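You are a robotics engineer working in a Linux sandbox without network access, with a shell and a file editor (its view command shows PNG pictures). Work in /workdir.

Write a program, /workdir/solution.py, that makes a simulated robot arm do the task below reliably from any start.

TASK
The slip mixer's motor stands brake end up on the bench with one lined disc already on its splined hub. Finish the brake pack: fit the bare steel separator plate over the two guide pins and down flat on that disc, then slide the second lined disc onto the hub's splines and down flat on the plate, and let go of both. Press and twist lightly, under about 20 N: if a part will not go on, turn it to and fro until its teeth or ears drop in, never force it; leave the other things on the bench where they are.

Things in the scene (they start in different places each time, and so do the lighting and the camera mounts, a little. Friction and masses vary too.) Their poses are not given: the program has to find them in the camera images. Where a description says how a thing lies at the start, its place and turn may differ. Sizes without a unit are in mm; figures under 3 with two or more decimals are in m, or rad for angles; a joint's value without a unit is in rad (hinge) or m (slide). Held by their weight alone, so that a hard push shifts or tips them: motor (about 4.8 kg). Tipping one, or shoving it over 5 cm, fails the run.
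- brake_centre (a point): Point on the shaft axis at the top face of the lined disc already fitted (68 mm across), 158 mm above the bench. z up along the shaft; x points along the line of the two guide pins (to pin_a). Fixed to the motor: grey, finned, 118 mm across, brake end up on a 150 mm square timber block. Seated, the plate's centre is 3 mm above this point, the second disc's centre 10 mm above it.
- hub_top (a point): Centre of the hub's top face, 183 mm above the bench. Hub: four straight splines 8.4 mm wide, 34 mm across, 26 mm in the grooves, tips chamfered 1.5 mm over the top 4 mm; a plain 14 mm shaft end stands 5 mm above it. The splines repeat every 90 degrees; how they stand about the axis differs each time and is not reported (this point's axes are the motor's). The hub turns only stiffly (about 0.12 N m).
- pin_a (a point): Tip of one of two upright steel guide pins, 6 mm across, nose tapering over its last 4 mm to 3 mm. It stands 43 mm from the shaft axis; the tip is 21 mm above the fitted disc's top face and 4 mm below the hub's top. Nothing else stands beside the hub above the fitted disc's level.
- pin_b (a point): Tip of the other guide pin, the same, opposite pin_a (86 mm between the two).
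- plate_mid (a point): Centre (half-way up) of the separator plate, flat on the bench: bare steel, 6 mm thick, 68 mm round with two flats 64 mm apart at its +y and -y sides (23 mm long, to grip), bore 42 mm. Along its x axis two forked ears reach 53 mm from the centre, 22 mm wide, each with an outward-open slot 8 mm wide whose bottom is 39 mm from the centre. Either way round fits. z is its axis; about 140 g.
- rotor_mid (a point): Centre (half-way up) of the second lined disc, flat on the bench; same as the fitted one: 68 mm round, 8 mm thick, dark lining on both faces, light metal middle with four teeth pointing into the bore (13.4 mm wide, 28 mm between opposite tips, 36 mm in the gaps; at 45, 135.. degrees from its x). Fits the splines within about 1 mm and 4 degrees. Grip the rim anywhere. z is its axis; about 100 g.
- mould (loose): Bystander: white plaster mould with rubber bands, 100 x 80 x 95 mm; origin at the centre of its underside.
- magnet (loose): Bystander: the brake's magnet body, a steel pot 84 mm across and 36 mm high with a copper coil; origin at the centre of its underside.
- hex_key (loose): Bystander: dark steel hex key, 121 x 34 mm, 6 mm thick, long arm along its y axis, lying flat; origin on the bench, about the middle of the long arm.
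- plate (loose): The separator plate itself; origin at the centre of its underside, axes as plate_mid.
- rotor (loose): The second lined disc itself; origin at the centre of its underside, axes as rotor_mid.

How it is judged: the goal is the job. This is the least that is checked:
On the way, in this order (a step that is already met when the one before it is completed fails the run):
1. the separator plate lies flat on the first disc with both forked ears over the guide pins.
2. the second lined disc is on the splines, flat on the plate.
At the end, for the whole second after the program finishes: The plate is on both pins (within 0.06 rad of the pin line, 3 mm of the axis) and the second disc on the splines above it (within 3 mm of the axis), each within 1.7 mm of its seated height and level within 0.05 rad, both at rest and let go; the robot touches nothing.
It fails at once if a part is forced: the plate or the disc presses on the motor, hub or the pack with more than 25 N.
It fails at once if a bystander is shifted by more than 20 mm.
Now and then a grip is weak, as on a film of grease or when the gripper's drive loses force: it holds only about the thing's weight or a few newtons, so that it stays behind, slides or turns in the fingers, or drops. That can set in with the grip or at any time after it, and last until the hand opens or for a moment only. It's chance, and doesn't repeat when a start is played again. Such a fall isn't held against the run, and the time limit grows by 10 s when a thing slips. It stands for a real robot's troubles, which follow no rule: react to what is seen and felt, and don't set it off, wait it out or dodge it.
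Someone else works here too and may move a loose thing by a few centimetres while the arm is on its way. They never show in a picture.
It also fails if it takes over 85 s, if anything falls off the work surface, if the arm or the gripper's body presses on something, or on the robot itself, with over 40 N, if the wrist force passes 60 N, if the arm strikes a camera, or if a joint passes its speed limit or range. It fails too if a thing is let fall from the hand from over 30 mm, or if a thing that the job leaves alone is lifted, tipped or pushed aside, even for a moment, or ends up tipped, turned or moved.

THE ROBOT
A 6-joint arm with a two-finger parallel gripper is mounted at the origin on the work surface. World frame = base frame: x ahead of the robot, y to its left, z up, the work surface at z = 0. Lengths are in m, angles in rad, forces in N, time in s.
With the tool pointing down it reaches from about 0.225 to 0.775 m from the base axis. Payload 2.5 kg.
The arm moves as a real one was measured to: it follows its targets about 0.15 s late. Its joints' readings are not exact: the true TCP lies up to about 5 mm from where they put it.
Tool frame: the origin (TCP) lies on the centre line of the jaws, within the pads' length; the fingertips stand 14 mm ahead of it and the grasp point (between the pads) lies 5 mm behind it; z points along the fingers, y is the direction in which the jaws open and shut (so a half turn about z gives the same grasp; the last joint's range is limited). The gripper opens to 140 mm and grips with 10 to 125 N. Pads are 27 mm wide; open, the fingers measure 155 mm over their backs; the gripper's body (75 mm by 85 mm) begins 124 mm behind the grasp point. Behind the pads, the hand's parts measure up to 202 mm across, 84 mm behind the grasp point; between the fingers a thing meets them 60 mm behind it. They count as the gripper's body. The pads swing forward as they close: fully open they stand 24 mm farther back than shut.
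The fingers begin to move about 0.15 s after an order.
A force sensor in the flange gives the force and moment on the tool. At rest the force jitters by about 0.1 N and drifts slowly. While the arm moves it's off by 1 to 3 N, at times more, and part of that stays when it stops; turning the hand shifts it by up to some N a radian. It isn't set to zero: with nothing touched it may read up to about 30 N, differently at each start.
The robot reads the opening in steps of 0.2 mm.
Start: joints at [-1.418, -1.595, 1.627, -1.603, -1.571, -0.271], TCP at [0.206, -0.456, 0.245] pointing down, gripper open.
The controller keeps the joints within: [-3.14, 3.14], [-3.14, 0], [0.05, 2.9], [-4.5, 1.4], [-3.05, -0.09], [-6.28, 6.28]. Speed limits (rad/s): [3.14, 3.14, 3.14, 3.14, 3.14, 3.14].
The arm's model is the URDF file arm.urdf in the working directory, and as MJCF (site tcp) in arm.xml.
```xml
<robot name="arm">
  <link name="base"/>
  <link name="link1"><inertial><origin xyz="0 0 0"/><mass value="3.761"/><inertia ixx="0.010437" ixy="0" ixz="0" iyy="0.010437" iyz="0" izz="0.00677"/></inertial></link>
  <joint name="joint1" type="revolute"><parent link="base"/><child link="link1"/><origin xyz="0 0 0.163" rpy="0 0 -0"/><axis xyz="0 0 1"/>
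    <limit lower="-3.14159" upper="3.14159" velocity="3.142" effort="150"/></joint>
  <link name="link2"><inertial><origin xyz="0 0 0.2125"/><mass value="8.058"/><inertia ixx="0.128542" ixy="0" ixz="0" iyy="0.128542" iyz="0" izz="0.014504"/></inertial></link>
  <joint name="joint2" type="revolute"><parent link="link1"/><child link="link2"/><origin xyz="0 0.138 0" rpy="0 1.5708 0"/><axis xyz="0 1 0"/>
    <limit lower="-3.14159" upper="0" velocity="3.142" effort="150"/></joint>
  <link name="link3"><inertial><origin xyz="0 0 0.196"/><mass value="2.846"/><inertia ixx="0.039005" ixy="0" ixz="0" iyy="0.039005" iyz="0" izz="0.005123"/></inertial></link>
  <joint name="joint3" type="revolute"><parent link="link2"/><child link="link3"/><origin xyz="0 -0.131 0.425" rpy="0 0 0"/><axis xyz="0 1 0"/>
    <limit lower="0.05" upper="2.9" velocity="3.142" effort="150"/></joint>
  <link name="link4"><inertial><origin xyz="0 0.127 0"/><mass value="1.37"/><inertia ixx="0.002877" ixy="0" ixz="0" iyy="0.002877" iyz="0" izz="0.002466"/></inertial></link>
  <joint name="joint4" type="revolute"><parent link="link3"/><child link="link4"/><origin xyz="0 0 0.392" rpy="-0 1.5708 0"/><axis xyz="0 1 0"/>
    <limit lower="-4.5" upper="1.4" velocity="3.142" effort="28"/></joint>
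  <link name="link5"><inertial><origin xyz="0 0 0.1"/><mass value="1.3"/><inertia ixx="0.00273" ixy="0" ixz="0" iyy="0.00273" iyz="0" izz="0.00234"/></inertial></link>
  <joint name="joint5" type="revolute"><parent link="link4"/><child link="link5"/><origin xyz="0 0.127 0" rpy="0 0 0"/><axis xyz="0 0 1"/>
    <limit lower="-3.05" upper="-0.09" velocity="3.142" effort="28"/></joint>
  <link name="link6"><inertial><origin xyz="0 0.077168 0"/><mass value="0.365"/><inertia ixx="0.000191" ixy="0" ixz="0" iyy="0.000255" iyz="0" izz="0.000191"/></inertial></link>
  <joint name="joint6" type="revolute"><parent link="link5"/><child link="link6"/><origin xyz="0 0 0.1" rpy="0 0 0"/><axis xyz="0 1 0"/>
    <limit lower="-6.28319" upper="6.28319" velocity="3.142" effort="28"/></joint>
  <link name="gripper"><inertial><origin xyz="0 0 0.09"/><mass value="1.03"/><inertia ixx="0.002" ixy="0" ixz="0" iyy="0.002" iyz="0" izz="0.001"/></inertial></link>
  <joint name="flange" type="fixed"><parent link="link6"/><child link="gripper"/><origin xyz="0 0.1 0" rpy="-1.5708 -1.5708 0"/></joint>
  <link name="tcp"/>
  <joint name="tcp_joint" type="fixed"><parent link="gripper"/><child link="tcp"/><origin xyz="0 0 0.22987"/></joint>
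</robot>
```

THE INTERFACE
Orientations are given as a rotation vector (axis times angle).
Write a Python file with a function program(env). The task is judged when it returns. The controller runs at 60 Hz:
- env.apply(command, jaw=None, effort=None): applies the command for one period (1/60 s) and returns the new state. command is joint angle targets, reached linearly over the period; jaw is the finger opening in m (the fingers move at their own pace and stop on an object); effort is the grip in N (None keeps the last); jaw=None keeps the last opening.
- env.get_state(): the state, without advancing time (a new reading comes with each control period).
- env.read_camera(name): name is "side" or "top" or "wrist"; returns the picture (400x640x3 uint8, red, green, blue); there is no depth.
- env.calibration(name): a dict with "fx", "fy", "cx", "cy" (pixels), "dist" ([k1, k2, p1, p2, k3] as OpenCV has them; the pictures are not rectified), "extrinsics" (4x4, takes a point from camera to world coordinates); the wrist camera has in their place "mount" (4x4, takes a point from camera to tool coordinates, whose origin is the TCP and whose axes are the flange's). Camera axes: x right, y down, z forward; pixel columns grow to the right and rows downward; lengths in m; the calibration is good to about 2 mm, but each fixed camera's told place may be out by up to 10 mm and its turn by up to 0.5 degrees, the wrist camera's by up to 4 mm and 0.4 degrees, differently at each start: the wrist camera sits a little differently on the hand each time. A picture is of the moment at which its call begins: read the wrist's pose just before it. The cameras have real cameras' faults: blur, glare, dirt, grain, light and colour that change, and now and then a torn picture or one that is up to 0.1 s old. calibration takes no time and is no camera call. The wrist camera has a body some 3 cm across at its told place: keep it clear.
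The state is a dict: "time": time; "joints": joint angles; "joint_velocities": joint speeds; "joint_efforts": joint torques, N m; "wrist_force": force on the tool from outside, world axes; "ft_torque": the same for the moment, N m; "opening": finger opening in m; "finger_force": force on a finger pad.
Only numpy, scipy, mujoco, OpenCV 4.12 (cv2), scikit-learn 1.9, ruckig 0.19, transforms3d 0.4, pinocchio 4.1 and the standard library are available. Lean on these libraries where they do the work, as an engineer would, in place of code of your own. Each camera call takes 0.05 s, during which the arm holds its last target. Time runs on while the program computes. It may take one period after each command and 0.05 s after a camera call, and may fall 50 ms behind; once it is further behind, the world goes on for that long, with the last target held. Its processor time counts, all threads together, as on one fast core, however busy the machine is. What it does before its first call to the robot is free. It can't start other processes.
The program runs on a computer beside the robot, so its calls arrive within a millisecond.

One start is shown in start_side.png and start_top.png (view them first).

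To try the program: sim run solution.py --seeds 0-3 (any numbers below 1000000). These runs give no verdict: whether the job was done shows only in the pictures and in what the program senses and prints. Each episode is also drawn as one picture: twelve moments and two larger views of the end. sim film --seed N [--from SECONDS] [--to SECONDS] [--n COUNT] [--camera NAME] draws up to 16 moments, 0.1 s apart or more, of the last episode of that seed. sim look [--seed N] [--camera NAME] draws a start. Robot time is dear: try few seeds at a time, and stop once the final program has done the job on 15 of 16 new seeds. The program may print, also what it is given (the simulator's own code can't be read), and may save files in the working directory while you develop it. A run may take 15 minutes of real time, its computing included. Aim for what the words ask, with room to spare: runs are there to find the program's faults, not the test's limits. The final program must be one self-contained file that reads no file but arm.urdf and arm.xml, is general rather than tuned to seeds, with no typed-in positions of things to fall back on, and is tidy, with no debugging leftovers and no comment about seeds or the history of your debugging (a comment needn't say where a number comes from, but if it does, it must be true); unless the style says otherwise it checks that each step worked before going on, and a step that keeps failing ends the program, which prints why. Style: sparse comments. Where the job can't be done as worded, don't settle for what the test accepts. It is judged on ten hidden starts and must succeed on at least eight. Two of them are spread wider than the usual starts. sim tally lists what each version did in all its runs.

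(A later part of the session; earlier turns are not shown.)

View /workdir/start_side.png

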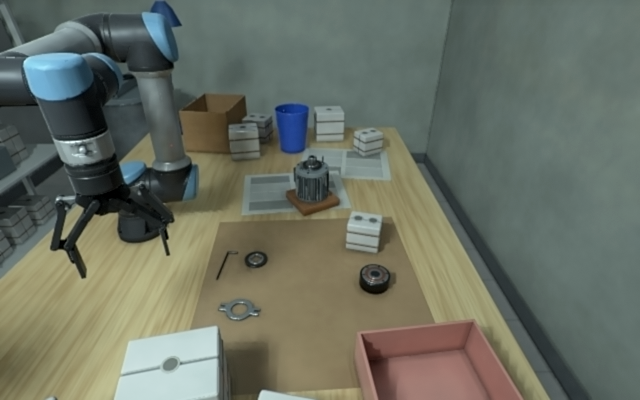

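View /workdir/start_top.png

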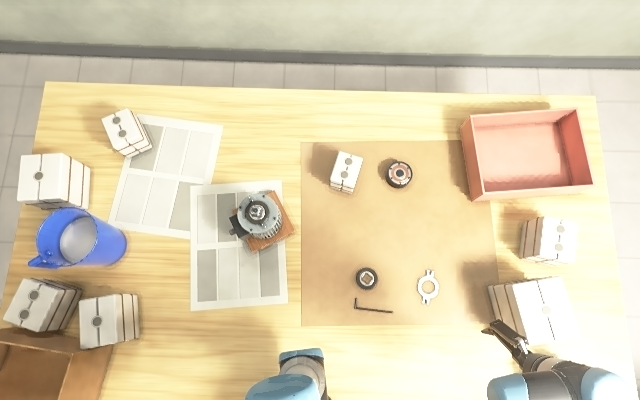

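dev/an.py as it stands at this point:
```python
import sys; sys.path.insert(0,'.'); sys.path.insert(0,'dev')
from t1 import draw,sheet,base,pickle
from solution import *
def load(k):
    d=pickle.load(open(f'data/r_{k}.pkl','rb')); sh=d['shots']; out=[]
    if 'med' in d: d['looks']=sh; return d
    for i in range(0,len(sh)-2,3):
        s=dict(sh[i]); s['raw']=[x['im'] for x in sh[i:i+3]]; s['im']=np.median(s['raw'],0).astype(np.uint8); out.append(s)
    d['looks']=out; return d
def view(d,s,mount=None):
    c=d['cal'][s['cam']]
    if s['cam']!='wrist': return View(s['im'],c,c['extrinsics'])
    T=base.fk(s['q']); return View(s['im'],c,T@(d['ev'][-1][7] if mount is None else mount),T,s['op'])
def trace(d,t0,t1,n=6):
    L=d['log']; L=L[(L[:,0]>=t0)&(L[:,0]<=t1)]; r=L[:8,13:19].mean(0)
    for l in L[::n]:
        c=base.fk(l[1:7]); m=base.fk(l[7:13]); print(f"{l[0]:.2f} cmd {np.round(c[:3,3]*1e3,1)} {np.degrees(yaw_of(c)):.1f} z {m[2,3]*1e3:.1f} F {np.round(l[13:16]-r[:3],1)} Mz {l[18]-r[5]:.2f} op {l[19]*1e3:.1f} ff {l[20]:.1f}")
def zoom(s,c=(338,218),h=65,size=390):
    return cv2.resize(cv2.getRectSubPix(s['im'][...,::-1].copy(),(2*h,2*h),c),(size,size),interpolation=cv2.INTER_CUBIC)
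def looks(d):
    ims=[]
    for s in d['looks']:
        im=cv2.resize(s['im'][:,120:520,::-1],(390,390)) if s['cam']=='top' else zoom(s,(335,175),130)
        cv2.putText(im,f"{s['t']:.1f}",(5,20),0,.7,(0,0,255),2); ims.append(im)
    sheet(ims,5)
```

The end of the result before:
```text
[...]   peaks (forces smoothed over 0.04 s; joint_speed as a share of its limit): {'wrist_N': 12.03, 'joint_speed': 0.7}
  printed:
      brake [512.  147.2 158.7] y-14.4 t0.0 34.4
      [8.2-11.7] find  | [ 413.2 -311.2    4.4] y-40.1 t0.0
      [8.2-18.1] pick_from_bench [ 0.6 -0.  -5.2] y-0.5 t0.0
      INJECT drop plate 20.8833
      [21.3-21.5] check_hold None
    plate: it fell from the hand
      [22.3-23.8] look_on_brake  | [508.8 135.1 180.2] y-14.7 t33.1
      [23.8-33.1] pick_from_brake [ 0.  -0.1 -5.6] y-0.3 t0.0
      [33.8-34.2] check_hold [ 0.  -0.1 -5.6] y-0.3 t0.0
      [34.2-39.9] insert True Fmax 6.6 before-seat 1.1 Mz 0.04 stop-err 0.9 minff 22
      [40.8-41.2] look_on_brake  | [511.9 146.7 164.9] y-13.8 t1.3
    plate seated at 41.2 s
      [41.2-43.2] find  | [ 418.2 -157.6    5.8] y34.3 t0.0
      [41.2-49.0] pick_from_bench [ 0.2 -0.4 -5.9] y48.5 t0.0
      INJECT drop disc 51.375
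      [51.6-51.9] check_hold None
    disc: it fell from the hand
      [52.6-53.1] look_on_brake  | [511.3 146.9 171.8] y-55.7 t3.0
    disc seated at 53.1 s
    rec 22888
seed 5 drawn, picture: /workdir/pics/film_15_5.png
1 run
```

```bash
cd /workdir; cat solution.py dev/rec.py > dev/run.py; sim run dev/run.py --seeds 12-17 | grep -v "drawn"
```

```bash
cd /workdir; fs=""; for s in $(seq 20 43); do fs="$fs $(sim look --seed $s --camera top | cut -d' ' -f2)"; done; python - $fs <<'E'
import cv2,numpy as np,sys
im=[]
for i,f in enumerate(sys.argv[1:]):
    a=cv2.imread(f)[90:350,150:550].copy(); cv2.putText(a,str(20+i),(5,25),0,.8,(0,0,255),2); im.append(a)
cv2.imwrite('data/m2.png',np.vstack([np.hstack(im[i*4:i*4+4]) for i in range(6)]))
E
```

View /workdir/data/m2.png

```text
seed 12: ran (48.72 s, 1.07 s of it while the program computed)
  peaks (forces smoothed over 0.04 s; joint_speed as a share of its limit): {'wrist_N': 10.42, 'joint_speed': 0.7}
  printed:
      brake [583.  306.  159.4] y-21.6 t0.0 55.6
      [8.6-11.0] find  | [ 576.3 -150.7    7.5] y9.9 t0.0
      [8.6-17.1] pick_from_bench [ 0.2 -0.3 -7.7] y-0.0 t0.0
      [20.3-20.5] check_hold [ 0.2 -0.3 -7.7] y-0.0 t0.0
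      [20.5-26.2] insert True Fmax 5.8 before-seat 1.6 Mz 0.06 stop-err -0.2 minff 40
      [27.1-27.5] look_on_brake  | [583.4 305.7 165.9] y-21.7 t0.6
    plate seated at 27.5 s
      [27.5-30.3] find  | [ 422.6 -254.5    6.4] y-36.0 t0.0
      [27.5-36.3] pick_from_bench [ 0.2 -0.4 -5.4] y-10.0 t0.0
      [40.0-40.3] check_hold [ 0.2 -0.4 -5.4] y-10.0 t0.0
      [40.3-45.6] insert True Fmax 5.6 before-seat 1.1 Mz 0.04 stop-err -0.4 minff 41
      [46.5-47.1] look_on_brake  | [583.2 306.  173.1] y-34.5 t4.0
    disc seated at 47.1 s
    rec 98159
seed 13: ran (65.66 s, 1.26 s of it while the program computed)
  peaks (forces smoothed over 0.04 s; joint_speed as a share of its limit): {'wrist_N': 9.44, 'joint_speed': 0.7}; upsets: ['plate was moved 32 mm at 9.7 s']
  printed:
      brake [555.5 146.7 159.7] y-16.1 t0.0 35.5
      [8.1-10.5] find  | [ 526.4 -306.7    4.2] y-47.8 t0.0
      [8.1-16.9] pick_from_bench None
    plate: it slipped in the fingers
      [16.9-19.3] put_back None
      [20.9-21.8] find  | [ 526.2 -306.7    5. ] y-47.3 t0.0
      [20.9-28.0] pick_from_bench [ 0.3 -0.3 -5.7] y-0.0 t0.0
      [31.1-31.4] check_hold [ 0.3 -0.3 -5.7] y-0.0 t0.0
      [31.4-37.1] insert True Fmax 6.8 before-seat 1.7 Mz 0.05 stop-err 1.1 minff 40
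      [38.0-38.4] look_on_brake  | [555.6 146.6 165.4] y-16.2 t2.1
    plate seated at 38.4 s
      [38.4-40.2] find  | [ 567.7 -112.7    8. ] y-40.7 t0.0
      [38.4-46.1] pick_from_bench None
    disc: it fell from the hand
      [47.7-48.5] find  | [ 567.9 -113.1    7. ] y-45.6 t0.0
      [47.7-54.4] pick_from_bench [ 0.2 -0.4 -5.2] y50.9 t0.0
      [56.6-57.0] check_hold [ 0.2 -0.4 -5.2] y50.9 t0.0
      [57.0-62.6] insert True Fmax 6.5 before-seat 1.0 Mz 0.05 stop-err -0.8 minff 41
      [63.5-64.0] look_on_brake  | [555.6 146.7 172. ] y-54.1 t1.6
    disc seated at 64.0 s
    rec 65647
seed 14: ran (46.96 s, 1.34 s of it while the program computed)
  peaks (forces smoothed over 0.04 s; joint_speed as a share of its limit): {'wrist_N': 10.26, 'joint_speed': 0.7}
  printed:
      brake [449.2 119.8 159. ] y25.0 t0.0 36.0
      [8.5-10.2] find  | [420.  -62.1   4.4] y28.1 t0.0
      [8.5-16.2] pick_from_bench [ 0.3 -0.4 -9.1] y0.1 t0.0
      [18.1-18.5] check_hold [ 0.3 -0.4 -9.1] y0.1 t0.0
      [18.5-24.7] insert True Fmax 8.0 before-seat 1.1 Mz 0.04 stop-err -1.7 minff 40
      [25.6-26.0] look_on_brake  | [449.4 119.7 163.2] y25.0 t1.7
    plate seated at 26.0 s
      [26.0-28.4] find  | [ 420.3 -364.1    6.9] y5.9 t0.0
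      [26.0-34.5] pick_from_bench [ 0.2 -0.3 -5.9] y11.8 t0.0
      [37.8-38.1] check_hold [ 0.2 -0.3 -5.9] y11.8 t0.0
      [38.1-43.9] insert True Fmax 6.9 before-seat 1.2 Mz 0.03 stop-err -0.9 minff 41
      [44.7-45.2] look_on_brake  | [449.5 119.7 172.5] y35.6 t2.6
    disc seated at 45.2 s
    rec 29034
seed 15: ran (47.11 s, 0.84 s of it while the program computed)
  peaks (forces smoothed over 0.04 s; joint_speed as a share of its limit): {'wrist_N': 11.67, 'joint_speed': 0.7}
  printed:
      brake [489.4 160.7 158.2] y-30.9 t0.0 -25.1
      [7.8-10.3] find  | [ 470.3 -337.4    4.1] y65.9 t0.0
      [7.8-16.8] pick_from_bench [ 0.1 -0.3 -8.6] y-179.9 t0.0
      [20.2-20.4] check_hold [ 0.1 -0.3 -8.6] y-179.9 t0.0
      [20.4-26.4] insert True Fmax 7.3 before-seat 1.4 Mz 0.03 stop-err -0.2 minff 40
      [27.3-27.7] look_on_brake  | [489.3 160.6 163.9] y-31.1 t3.1
    plate seated at 27.7 s
      [27.7-29.5] find  | [ 435.1 -104.1    6. ] y43.2 t0.0
      [27.7-35.7] pick_from_bench [ 0.3 -0.2 -6.1] y7.2 t0.0
      [38.2-38.6] check_hold [ 0.3 -0.2 -6.1] y7.2 t0.0
      [38.6-44.1] insert True Fmax 5.9 before-seat 1.3 Mz 0.04 stop-err 0.0 minff 41
      [44.9-45.5] look_on_brake  | [489.6 160.5 171.1] y-26.5 t1.8
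    disc seated at 45.5 s
    rec 19493
seed 16: ran (48.44 s, 1.39 s of it while the program computed)
  peaks (forces smoothed over 0.04 s; joint_speed as a share of its limit): {'wrist_N': 8.58, 'joint_speed': 0.7}; upsets: ['plate was moved 20 mm at 9.7 s']
  printed:
      brake [451.8 304.2 158.8] y-10.1 t0.0 1.3
      [8.3-10.6] find  | [538.8 -48.8   6.2] y55.2 t0.0
      [8.3-16.8] pick_from_bench [ 0.1 -0.  -9. ] y-0.1 t0.0
      [19.6-19.9] check_hold [ 0.1 -0.  -9. ] y-0.1 t0.0
      [19.9-26.1] insert True Fmax 6.6 before-seat 1.3 Mz 0.04 stop-err -1.0 minff 40
      [26.9-27.4] look_on_brake  | [453.1 303.6 166.4] y-10.1 t2.5
    plate seated at 27.4 s
      [27.4-30.2] find  | [ 616.  -226.9    5.4] y-14.8 t0.0
      [27.4-36.1] pick_from_bench [ 0.2 -0.3 -5.9] y10.3 t0.0
      [39.8-40.0] check_hold [ 0.2 -0.3 -5.9] y10.3 t0.0
      [40.0-45.4] insert True Fmax 6.7 before-seat 1.1 Mz 0.03 stop-err -0.6 minff 41
      [46.3-46.8] look_on_brake  | [452.  304.2 171.6] y0.2 t2.7
    disc seated at 46.8 s
    rec 3115
seed 17: ran (49.01 s, 1.54 s of it while the program computed)
  peaks (forces smoothed over 0.04 s; joint_speed as a share of its limit): {'wrist_N': 8.94, 'joint_speed': 0.7}
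  printed:
      brake [505.9 191.6 159.7] y-8.8 t0.0 54.5
      [8.1-9.9] find  | [608.1 -97.5   8.2] y17.8 t0.0
      [8.1-16.4] pick_from_bench [ 0.7 -0.1 -5.5] y-0.3 t0.0
      [18.9-19.2] check_hold [ 0.7 -0.1 -5.5] y-0.3 t0.0
      [19.2-25.1] insert True Fmax 6.7 before-seat 1.1 Mz 0.07 stop-err 1.5 minff 40
      [26.0-27.5] look_on_brake  | [506.  191.5 167.3] y-8.3 t0.3
    plate seated at 27.5 s
      [27.5-30.6] find  | [ 502.7 -296.2    7.8] y5.5 t0.0
      [27.5-36.7] pick_from_bench [ 0.1 -0.  -4.7] y60.6 t0.0
      [40.1-40.3] check_hold [ 0.1 -0.  -4.7] y60.6 t0.0
      [40.3-45.9] insert True Fmax 6.8 before-seat 1.6 Mz 0.05 stop-err -0.4 minff 41
      [46.8-47.4] look_on_brake  | [505.9 191.5 172.4] y-36.6 t2.6
    disc seated at 47.4 s
    rec 80470
6 run
```

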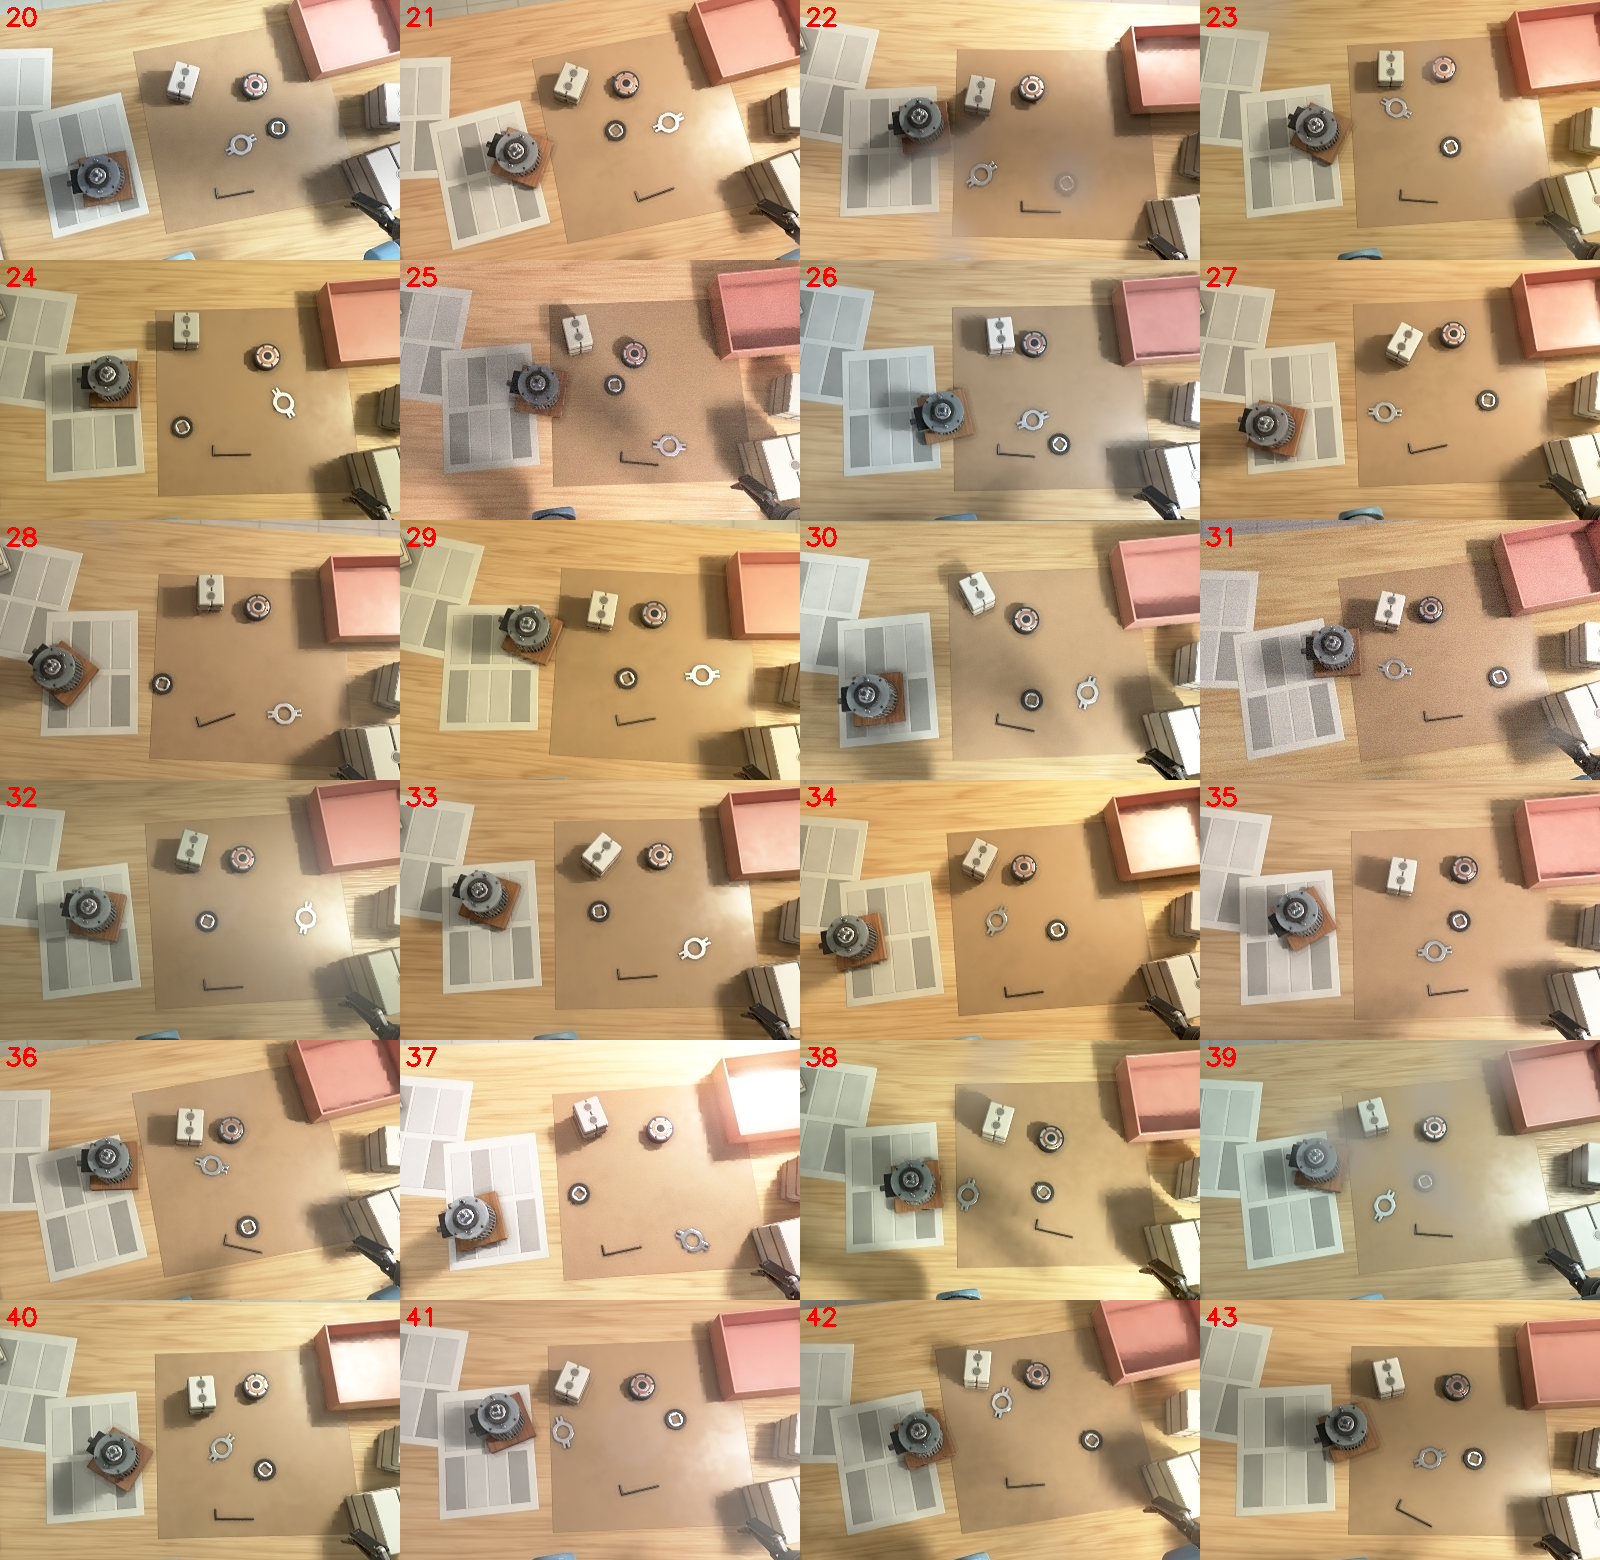

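```bash
cd /workdir; for s in 23 36 38; do sim run dev/run.py --seeds $s | grep -v "1 run"; done
```

```bash
cd /workdir; python - <<'E'
import sys; sys.path.insert(0,'dev')
from an import *
d=load(65647); trace(d,15.5,17,5); print(); trace(d,44.8,46.1,5)
d=load(80470); s=[s for s in d['looks'] if s['t']>25.9][0]; v=view(d,s); m=d['ev'][0][5]
P=fit([v],PLATE.edges,m@pose([0,0,.006]),LOOSE)[0]; print(v.match(PLATE.marks,P),v.match(PLATE.rings,P),(P-m)[:3,3],tilt_of(P))
sheet([draw(v,s['im'],PLATE.edges,P),draw(v,s['im'],PLATE.edges[:1],P)],2)
E
```

View /workdir/data/m.png

```text
seed 23: stopped at 11.40 s: the force at the wrist passed 60 N (11.4 s, 0.48 s of it while the program computed)
  peaks (forces smoothed over 0.04 s; joint_speed as a share of its limit): {'wrist_N': 76.32, 'joint_speed': 0.7}; upsets: ['plate was moved 27 mm at 8.8 s']
  printed:
      brake [546.6 149.3 159.7] y-26.3 t0.0 -12.4
      [7.9-9.7] find  | [649.8 -77.3   5.5] y59.9 t0.0
      [7.9-11.4] pick_from_bench None
    rec 45023
seed 23 drawn, picture: /workdir/pics/film_22_23.png
seed 36: ran (49.34 s, 1.07 s of it while the program computed)
  peaks (forces smoothed over 0.04 s; joint_speed as a share of its limit): {'wrist_N': 11.47, 'joint_speed': 0.7}
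  printed:
      brake [608.7 148.1 159.4] y-6.3 t0.0 10.7
      [8.2-10.1] find  | [ 569.  -159.4    7.3] y64.9 t0.0
      [8.2-16.7] pick_from_bench [ 0.3 -0.4 -8.5] y0.3 t0.0
      [19.2-19.6] check_hold [ 0.3 -0.4 -8.5] y0.3 t0.0
      [19.6-25.6] insert True Fmax 6.1 before-seat 1.4 Mz 0.03 stop-err -1.0 minff 40
      [26.5-26.9] look_on_brake  | [609.1 147.9 165.3] y-6.7 t1.3
    plate seated at 26.9 s
      [26.9-29.5] find  | [ 361.9 -239.7    7. ] y-34.7 t0.0
      [26.9-35.6] pick_from_bench [ 0.2 -0.3 -5.3] y13.4 t0.0
      [38.8-39.1] check_hold [ 1.4  0.  -5.3] y25.4 t0.0
      [39.1-46.2] insert False Fmax 6.8 before-seat 6.8 Mz 0.19 stop-err 3.6 minff 46
      [47.0-47.8] look_on_brake  | [608.5 147.8 173.3] y6.7 t2.5
    disc seated at 47.8 s
    rec 18894
seed 36 drawn, picture: /workdir/pics/film_23_36.png
seed 38: ran (45.16 s, 0.94 s of it while the program computed)
  peaks (forces smoothed over 0.04 s; joint_speed as a share of its limit): {'wrist_N': 9.5, 'joint_speed': 0.7}; upsets: ['plate was moved 34 mm at 1.7 s']
  printed:
      brake [495.8 171.4 158.6] y9.5 t0.0 46.8
      [8.2-9.9] find  | [480.5 -22.7   6.1] y-13.3 t0.0
      [8.2-16.0] pick_from_bench [ 0.4 -0.4 -7.7] y0.0 t0.0
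      [18.0-18.3] check_hold [ 0.4 -0.4 -7.7] y0.0 t0.0
      [18.3-24.2] insert True Fmax 7.4 before-seat 1.2 Mz 0.03 stop-err 0.1 minff 40
      [25.1-25.5] look_on_brake  | [495.5 171.4 164. ] y9.4 t2.7
    plate seated at 25.5 s
      [25.5-27.6] find  | [ 488.5 -229.5    5.5] y0.7 t0.0
      [25.5-33.5] pick_from_bench [ 0.2 -0.1 -5.6] y36.5 t0.0
      [36.5-36.7] check_hold [ 0.2 -0.1 -5.6] y36.5 t0.0
      [36.7-42.2] insert True Fmax 6.3 before-seat 1.4 Mz 0.04 stop-err -0.2 minff 41
      [43.0-43.5] look_on_brake  | [495.8 171.2 171.9] y44.9 t2.2
    disc seated at 43.5 s
    rec 23027
seed 38 drawn, picture: /workdir/pics/film_24_38.png
```

```text
15.60 cmd [ 526.7 -305.9   13.8] -47.6 z 13.8 F [-0.   0.1  0. ] Mz -0.01 op 82.0 ff 0.0
15.68 cmd [ 526.7 -305.9   13.8] -47.6 z 13.8 F [-0.1  0.1  0.1] Mz 0.01 op 82.0 ff 0.0
15.77 cmd [ 526.7 -305.9   13.8] -47.6 z 13.8 F [ 0.1 -0.2  0.1] Mz 0.00 op 76.0 ff 0.0
15.85 cmd [ 526.7 -305.9   13.8] -47.6 z 14.3 F [0.5 0.1 4.7] Mz 0.00 op 61.1 ff 40.9
15.93 cmd [ 526.7 -305.9   13.8] -47.6 z 14.3 F [-0.7  0.4  5.4] Mz 0.01 op 61.1 ff 40.9
16.02 cmd [ 526.7 -305.9   13.8] -47.6 z 14.3 F [0.5 0.6 3.4] Mz -0.02 op 61.1 ff 40.9
16.10 cmd [ 526.7 -305.9   13.8] -47.6 z 14.2 F [ 0.3  0.2 -0.2] Mz -0.00 op 61.9 ff 27.9
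16.18 cmd [ 526.7 -305.9   15.4] -47.6 z 14.0 F [ 0.4 -0.1  0.3] Mz -0.00 op 62.5 ff 20.1
16.27 cmd [ 526.7 -305.9   20.9] -47.6 z 14.7 F [-0.4 -0.2 -1.9] Mz 0.02 op 62.5 ff 19.7
16.35 cmd [ 526.7 -305.9   28.7] -47.6 z 18.1 F [-0.4 -0.4 -2.7] Mz 0.02 op 62.5 ff 19.7
16.43 cmd [ 526.7 -305.9   35.5] -47.6 z 24.1 F [-0.2 -0.3 -1.3] Mz 0.01 op 62.5 ff 19.7
16.52 cmd [ 526.7 -305.9   38.6] -47.6 z 30.8 F [-0.5  0.5 -1.6] Mz 0.01 op 62.5 ff 19.7
16.60 cmd [ 526.7 -305.9   38.8] -47.6 z 35.6 F [-0.2 -0.3 -0.8] Mz 0.00 op 62.5 ff 19.7
16.68 cmd [ 526.7 -305.9   38.8] -47.6 z 37.7 F [ 0.7 -0.4 -0.5] Mz 0.01 op 62.5 ff 19.7
16.77 cmd [ 526.7 -305.9   38.8] -47.6 z 38.4 F [ 0.1 -0.6 -1. ] Mz -0.00 op 62.5 ff 19.7
16.85 cmd [ 526.7 -305.9   38.8] -47.6 z 38.6 F [ 0.1 -0.2 -1.3] Mz -0.00 op 62.5 ff 19.7

44.80 cmd [ 567.3 -112.7   13.2] -1.2 z 13.2 F [-0.2 -0.1  0. ] Mz 0.01 op 86.0 ff 0.0
44.88 cmd [ 567.3 -112.7   13.2] -1.2 z 13.3 F [ 0.   0.1 -0.1] Mz -0.01 op 86.0 ff 0.0
44.97 cmd [ 567.3 -112.7   13.2] -1.2 z 13.3 F [ 0.1 -0.  -0.5] Mz 0.01 op 72.0 ff 0.0
45.05 cmd [ 567.3 -112.7   13.2] -1.2 z 13.8 F [-0.3 -0.   6.5] Mz 0.02 op 64.7 ff 40.5
45.13 cmd [ 567.3 -112.7   13.2] -1.2 z 13.8 F [-0.4  0.2  6.7] Mz 0.01 op 64.7 ff 40.5
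45.22 cmd [ 567.3 -112.7   13.2] -1.2 z 13.6 F [0.  0.1 3.4] Mz 0.03 op 64.7 ff 39.5
45.30 cmd [ 567.3 -112.7   13.5] -1.2 z 13.3 F [ 0.4 -0.2  0.3] Mz 0.01 op 67.0 ff 3.6
45.38 cmd [ 567.3 -112.7   16.6] -1.2 z 13.4 F [-0.   0.2 -0.5] Mz 0.00 op 67.2 ff 2.8
45.47 cmd [ 567.3 -112.7   23.3] -1.2 z 15.2 F [ 0.1  0.3 -0.3] Mz 0.00 op 67.2 ff 2.5
45.55 cmd [ 567.3 -112.7   31.2] -1.2 z 19.8 F [ 0.8 -0.3 -0.5] Mz -0.01 op 67.2 ff 1.3
45.63 cmd [ 567.3 -112.7   36.7] -1.2 z 26.5 F [0.  0.7 0.3] Mz -0.00 op 48.7 ff 0.0
45.72 cmd [ 567.3 -112.7   38.2] -1.2 z 32.6 F [0.7 0.1 0.6] Mz 0.00 op 48.0 ff 0.0
45.80 cmd [ 567.3 -112.7   38.2] -1.2 z 36.3 F [0.7 0.1 1.1] Mz -0.01 op 48.0 ff 0.0
45.88 cmd [ 567.3 -112.7   38.2] -1.2 z 37.6 F [ 0.3 -0.  -0. ] Mz -0.01 op 48.0 ff 0.0
45.97 cmd [ 567.3 -112.7   38.2] -1.2 z 38.1 F [0.4 0.1 0.3] Mz -0.02 op 48.0 ff 0.0
46.05 cmd [ 567.3 -112.7   38.2] -1.2 z 38.2 F [0.6 0.5 0.1] Mz -0.01 op 48.0 ff 0.0
0.3670842050819088 0.6382252571017184 [ 0.0001 -0.0002  0.0072] 0.016728670225678994
```

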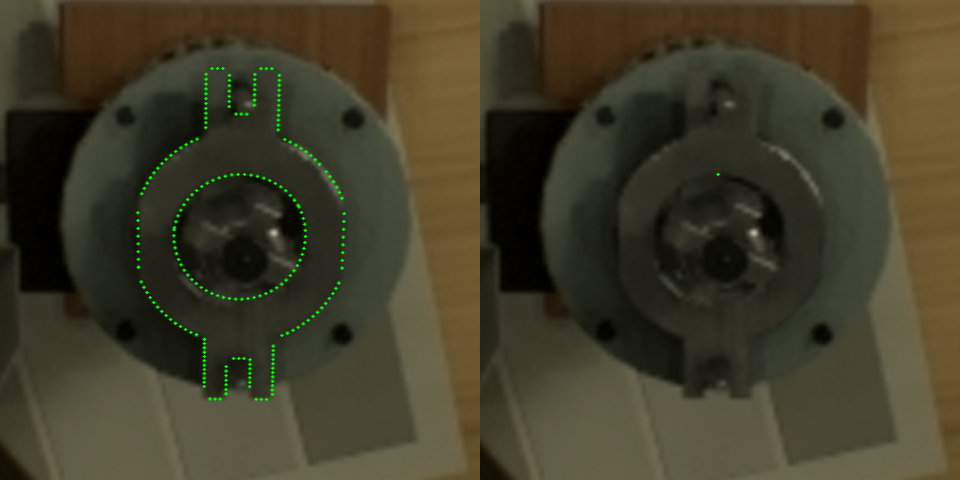

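```bash
cd /workdir; python - <<'E'
import sys; sys.path.insert(0,'dev')
from an import *
d=load(45023); trace(d,10.7,11.5,2)
s=d['looks'][-1]; v=view(d,s)
g=np.arange(-.16,.16,.0005); X,Y=np.meshgrid(.65+g,-.077-g)
ims=[]
for z in(0,.095):
    im=cv2.remap(s['im'][...,::-1].copy(),v.project(np.dstack([X,Y,X*0+z])).astype(np.float32),None,cv2.INTER_CUBIC)
    for r in(50,75,100): cv2.circle(im,(320,320),2*r,(0,0,255),1)
    ims.append(im)
sheet(ims,2)
d=load(18894); trace(d,35.5,39,6);trace(d,43,46.5,8)
E
sim film --seed 23 --from 10.9 --to 11.4 --n 4 --camera side
```

View /workdir/data/m.png

View /workdir/pics/film_22_23.png

```text
10.70 cmd [649.7 -77.3 205. ] 59.8 z 206.5 F [ 0.  -0.4  1.7] Mz 0.04 op 82.0 ff 0.0
10.73 cmd [649.7 -77.3 205. ] 59.9 z 206.0 F [ 0.5  0.  -0.1] Mz 0.01 op 82.0 ff 0.0
10.77 cmd [649.8 -77.3 205. ] 59.9 z 205.6 F [-0.4 -0.1 -0.3] Mz -0.01 op 82.0 ff 0.0
10.80 cmd [649.8 -77.3 204.7] 59.9 z 205.4 F [ 0.3 -0.1 -0.7] Mz -0.03 op 82.0 ff 0.0
10.83 cmd [649.8 -77.3 203.6] 59.9 z 205.2 F [ 0.6 -0.4 -0.6] Mz -0.05 op 82.0 ff 0.0
10.87 cmd [649.7 -77.3 201.5] 59.9 z 205.0 F [ 0.5 -1.4  0.5] Mz -0.06 op 82.0 ff 0.0
10.90 cmd [649.7 -77.3 198.1] 59.9 z 204.5 F [ 0.4 -0.4  1.2] Mz -0.06 op 82.0 ff 0.0
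10.93 cmd [649.7 -77.3 193.2] 59.9 z 203.6 F [ 0.5 -0.6  1.3] Mz -0.08 op 82.0 ff 0.0
10.97 cmd [649.8 -77.3 187. ] 59.9 z 202.0 F [ 0.8 -0.8  1. ] Mz -0.09 op 82.0 ff 0.0
11.00 cmd [649.8 -77.3 179.3] 59.9 z 199.4 F [ 0.3 -0.7  2.7] Mz -0.08 op 82.0 ff 0.0
11.03 cmd [649.8 -77.3 170.4] 59.9 z 195.7 F [-0.2 -0.1  2. ] Mz -0.08 op 82.0 ff 0.0
11.07 cmd [649.8 -77.3 160.5] 59.9 z 190.8 F [-0.2 -0.7  1.8] Mz -0.07 op 82.0 ff 0.0
11.10 cmd [649.8 -77.3 149.8] 59.9 z 184.6 F [-0.5 -1.4  0.8] Mz -0.06 op 82.0 ff 0.0
11.13 cmd [649.8 -77.3 138.6] 59.9 z 177.3 F [-0.7 -2.4  1.2] Mz -0.09 op 82.0 ff 0.0
11.17 cmd [649.8 -77.3 127.1] 59.9 z 168.8 F [ 1.3 -1.5  2.3] Mz -0.07 op 82.0 ff 0.0
11.20 cmd [649.8 -77.3 115.7] 59.9 z 159.4 F [ 0.6 -1.3  1.9] Mz -0.08 op 82.0 ff 0.0
11.23 cmd [649.8 -77.3 104.7] 59.9 z 149.3 F [-0.3  1.   2.3] Mz -0.07 op 82.0 ff 0.0
11.27 cmd [649.8 -77.3  94.4] 59.9 z 138.8 F [-0.4  1.1  2.3] Mz -0.08 op 82.0 ff 0.0
11.30 cmd [649.8 -77.3  85. ] 59.9 z 128.0 F [1.5 0.3 1.6] Mz -0.08 op 82.0 ff 0.0
11.33 cmd [649.8 -77.3  76.7] 59.9 z 117.3 F [-2.   0.5  2.5] Mz -0.08 op 82.0 ff 0.0
11.37 cmd [649.8 -77.3  69.7] 59.9 z 107.0 F [ 0.1  1.2 -0.6] Mz -0.07 op 82.0 ff 0.0
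35.51 cmd [ 361.7 -239.5   37.9] -48.5 z 37.6 F [-0.1  0.2  0.3] Mz -0.00 op 64.9 ff 40.6
35.61 cmd [ 361.7 -239.5   37.9] -48.5 z 37.8 F [ 0.   0.  -0.1] Mz -0.00 op 64.9 ff 40.6
35.86 cmd [ 361.7 -239.5   39.2] -48.5 z 37.8 F [-0.   0.2 -0.1] Mz 0.00 op 64.9 ff 40.6
35.96 cmd [ 361.7 -239.5   49.8] -48.5 z 39.2 F [ 0.9  0.1 -0.8] Mz -0.00 op 64.9 ff 40.6
36.06 cmd [ 361.7 -239.5   73.7] -48.5 z 47.4 F [ 0.9  1.  -3.2] Mz 0.01 op 64.9 ff 40.6
36.16 cmd [ 361.7 -239.5  108.5] -48.5 z 66.6 F [-0.6  1.1 -1.5] Mz 0.00 op 64.9 ff 40.6
36.26 cmd [ 361.7 -239.5  147.9] -48.5 z 96.7 F [-1.2 -0.7 -1.4] Mz 0.01 op 64.9 ff 40.6
36.36 cmd [ 361.7 -239.5  184. ] -48.5 z 133.2 F [-1.9  3.1  3.5] Mz 0.00 op 64.9 ff 40.6
36.46 cmd [ 361.7 -239.5  210. ] -48.5 z 169.3 F [-1.2  0.5  1.7] Mz 0.00 op 64.9 ff 40.6
36.56 cmd [ 361.7 -239.5  222.7] -48.5 z 198.1 F [0.7 0.8 2.2] Mz 0.00 op 64.9 ff 40.6
36.66 cmd [ 361.7 -239.5  225. ] -48.5 z 215.5 F [-1.2 -0.2  2. ] Mz 0.00 op 64.9 ff 40.6
36.76 cmd [ 361.9 -239.1  225. ] -48.5 z 222.4 F [0.5 0.9 0.3] Mz 0.00 op 64.9 ff 40.6
36.86 cmd [ 363.4 -236.9  225. ] -48.2 z 224.3 F [-0.3  0.4 -0.2] Mz 0.00 op 64.9 ff 40.6
36.96 cmd [ 366.9 -231.2  225. ] -47.5 z 224.7 F [-0.6 -0.8 -0.6] Mz 0.01 op 64.9 ff 40.6
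37.06 cmd [ 373.2 -221.4  225. ] -46.4 z 224.9 F [-1.  -1.   0.4] Mz 0.00 op 64.9 ff 40.6
37.16 cmd [ 382.5 -206.8  225. ] -44.7 z 224.9 F [ 0.5 -1.  -1.8] Mz 0.00 op 64.9 ff 40.6
37.26 cmd [ 394.8 -187.6  225. ] -42.4 z 224.9 F [ 0.7 -1.6 -0.8] Mz 0.00 op 64.9 ff 40.6
37.36 cmd [ 409.8 -163.9  225. ] -39.6 z 224.9 F [-0.1 -0.4 -1.2] Mz 0.00 op 64.9 ff 40.6
37.46 cmd [ 427.3 -136.5  225. ] -36.3 z 224.9 F [-1.5 -1.2  0.5] Mz 0.01 op 64.9 ff 40.6
37.56 cmd [ 446.7 -106.   225. ] -32.7 z 225.0 F [1.5 0.6 1. ] Mz -0.00 op 66.5 ff 20.7
37.66 cmd [467.4 -73.5 225. ] -28.9 z 225.0 F [-1.1 -1.5  0.3] Mz 0.00 op 63.7 ff 45.8
37.76 cmd [488.7 -40.1 225. ] -25.0 z 225.1 F [2.1 1.6 1. ] Mz -0.00 op 63.7 ff 45.8
37.86 cmd [509.9  -6.9 225. ] -21.0 z 225.2 F [-0.4 -0.4 -1.3] Mz 0.01 op 63.7 ff 45.8
37.96 cmd [530.3  25.1 225. ] -17.3 z 225.3 F [ 2.2 -0.   2.8] Mz -0.01 op 63.7 ff 45.8
38.06 cmd [549.1  54.6 225. ] -13.8 z 225.3 F [1.9 2.  0.5] Mz 0.00 op 63.7 ff 45.8
38.16 cmd [565.9  80.9 225. ] -10.7 z 225.3 F [ 2.5  1.6 -0.2] Mz -0.01 op 63.7 ff 45.8
38.26 cmd [580.  103.1 225. ] -8.0 z 225.2 F [1.1 1.6 0.3] Mz -0.01 op 63.7 ff 45.8
38.36 cmd [591.3 120.8 225. ] -5.9 z 225.1 F [1.1 0.8 1.1] Mz -0.02 op 63.7 ff 45.8
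38.46 cmd [599.6 133.8 225. ] -4.4 z 225.0 F [-0.4  2.2 -0.9] Mz -0.00 op 63.7 ff 45.8
38.56 cmd [604.9 142.2 225. ] -3.4 z 224.9 F [0.9 2.3 0.4] Mz -0.01 op 63.7 ff 45.8
38.66 cmd [607.7 146.6 225. ] -2.9 z 224.9 F [-0.1  2.   0.4] Mz -0.02 op 63.7 ff 45.8
38.76 cmd [608.6 148.  225. ] -2.7 z 224.9 F [ 0.3  1.5 -0.8] Mz -0.03 op 63.7 ff 45.8
38.86 cmd [608.7 148.1 225. ] -2.7 z 224.8 F [ 1.   1.6 -0.3] Mz -0.03 op 63.7 ff 45.8
38.96 cmd [608.7 148.1 225. ] -2.7 z 224.9 F [ 1.4  1.3 -0.1] Mz -0.03 op 63.7 ff 45.8
43.01 cmd [607.9 148.3 189.4] -14.7 z 190.0 F [0.2 0.3 0.1] Mz 0.00 op 63.7 ff 45.9
43.14 cmd [607.9 148.3 188.8] -14.7 z 189.4 F [ 0.1  0.3 -0.1] Mz 0.00 op 63.7 ff 45.9
43.27 cmd [607.9 148.3 188.1] -14.7 z 188.8 F [ 0.2  0.4 -0.4] Mz -0.00 op 63.7 ff 45.9
43.41 cmd [608.  148.3 187.5] -14.7 z 188.2 F [-0.3  0.4 -0.3] Mz -0.01 op 63.7 ff 45.9
43.54 cmd [608.  148.3 186.4] -14.7 z 187.6 F [-0.6  1.  -0.1] Mz 0.00 op 63.7 ff 45.9
43.67 cmd [608.  148.3 185.5] -14.7 z 186.6 F [-0.3  0.6 -0.6] Mz -0.00 op 63.7 ff 45.9
43.81 cmd [608.  148.3 184.4] -14.7 z 185.5 F [-0.3  0.7 -0.8] Mz 0.00 op 63.7 ff 45.9
43.94 cmd [608.  148.3 183.8] -14.7 z 184.4 F [ 0.1  0.5 -0.8] Mz -0.00 op 63.7 ff 45.9
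44.08 cmd [608.  148.3 183. ] -14.7 z 183.7 F [ 0.3  0.2 -0.6] Mz -0.00 op 63.7 ff 45.9
44.21 cmd [608.  148.3 182.3] -14.7 z 183.0 F [-0.   0.1 -0.5] Mz -0.01 op 63.7 ff 45.9
44.34 cmd [608.  148.2 181.7] -14.7 z 182.4 F [-0.1 -0.1 -0. ] Mz -0.01 op 63.7 ff 45.9
44.48 cmd [608.  148.2 181.8] -14.7 z 182.2 F [-2.1  0.1  4.1] Mz 0.00 op 63.7 ff 46.3
44.61 cmd [608.  148.2 181.8] -14.7 z 182.3 F [-1.7  0.   4. ] Mz 0.00 op 63.7 ff 46.3
44.74 cmd [608.  148.2 181.8] -12.8 z 182.3 F [-1.5  0.2  3.6] Mz -0.04 op 63.7 ff 46.2
44.88 cmd [608.  148.1 181.8] -10.3 z 182.3 F [-1.   0.5  3.6] Mz -0.07 op 63.7 ff 46.2
45.01 cmd [608.  148.1 181.8] -7.8 z 182.2 F [-1.1  1.8  4.5] Mz -0.07 op 63.7 ff 46.2
45.14 cmd [608.  148.1 181.8] -9.9 z 182.2 F [-1.2  1.2  3.7] Mz -0.06 op 63.7 ff 46.2
45.27 cmd [608.  148.2 181.8] -12.4 z 182.2 F [-2.3  0.4  5.4] Mz 0.00 op 63.7 ff 46.3
45.41 cmd [608.  148.3 181.8] -15.0 z 182.2 F [-2.7  0.7  3.5] Mz -0.02 op 63.7 ff 46.2
45.54 cmd [608.1 148.3 181.8] -17.5 z 182.3 F [-2.2  0.3  3.9] Mz 0.03 op 63.7 ff 46.2
45.67 cmd [608.1 148.4 181.8] -20.0 z 182.3 F [-1.7  0.5  4.2] Mz 0.13 op 63.7 ff 46.2
45.81 cmd [608.1 148.4 181.9] -20.5 z 182.3 F [-1.7 -0.6  4.1] Mz 0.14 op 63.7 ff 46.2
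45.94 cmd [608.1 148.3 181.8] -17.8 z 182.3 F [-1.2 -0.6  4.3] Mz 0.03 op 63.7 ff 46.2
46.08 cmd [608.  148.3 181.8] -15.3 z 182.3 F [-1.7 -0.   3.8] Mz -0.05 op 63.7 ff 46.2
46.21 cmd [608.4 148.2 182.2] -13.7 z 182.3 F [-1.8  0.5  2.9] Mz -0.05 op 63.7 ff 46.2
46.34 cmd [608.4 148.2 182.2] -13.7 z 182.3 F [-2.6  0.4 -0.7] Mz -0.04 op 66.1 ff 14.9
46.48 cmd [608.4 148.2 182.2] -13.7 z 182.2 F [-2.   0.9  0. ] Mz -0.03 op 82.0 ff 0.0
picture: /workdir/pics/part_1_23.png
```

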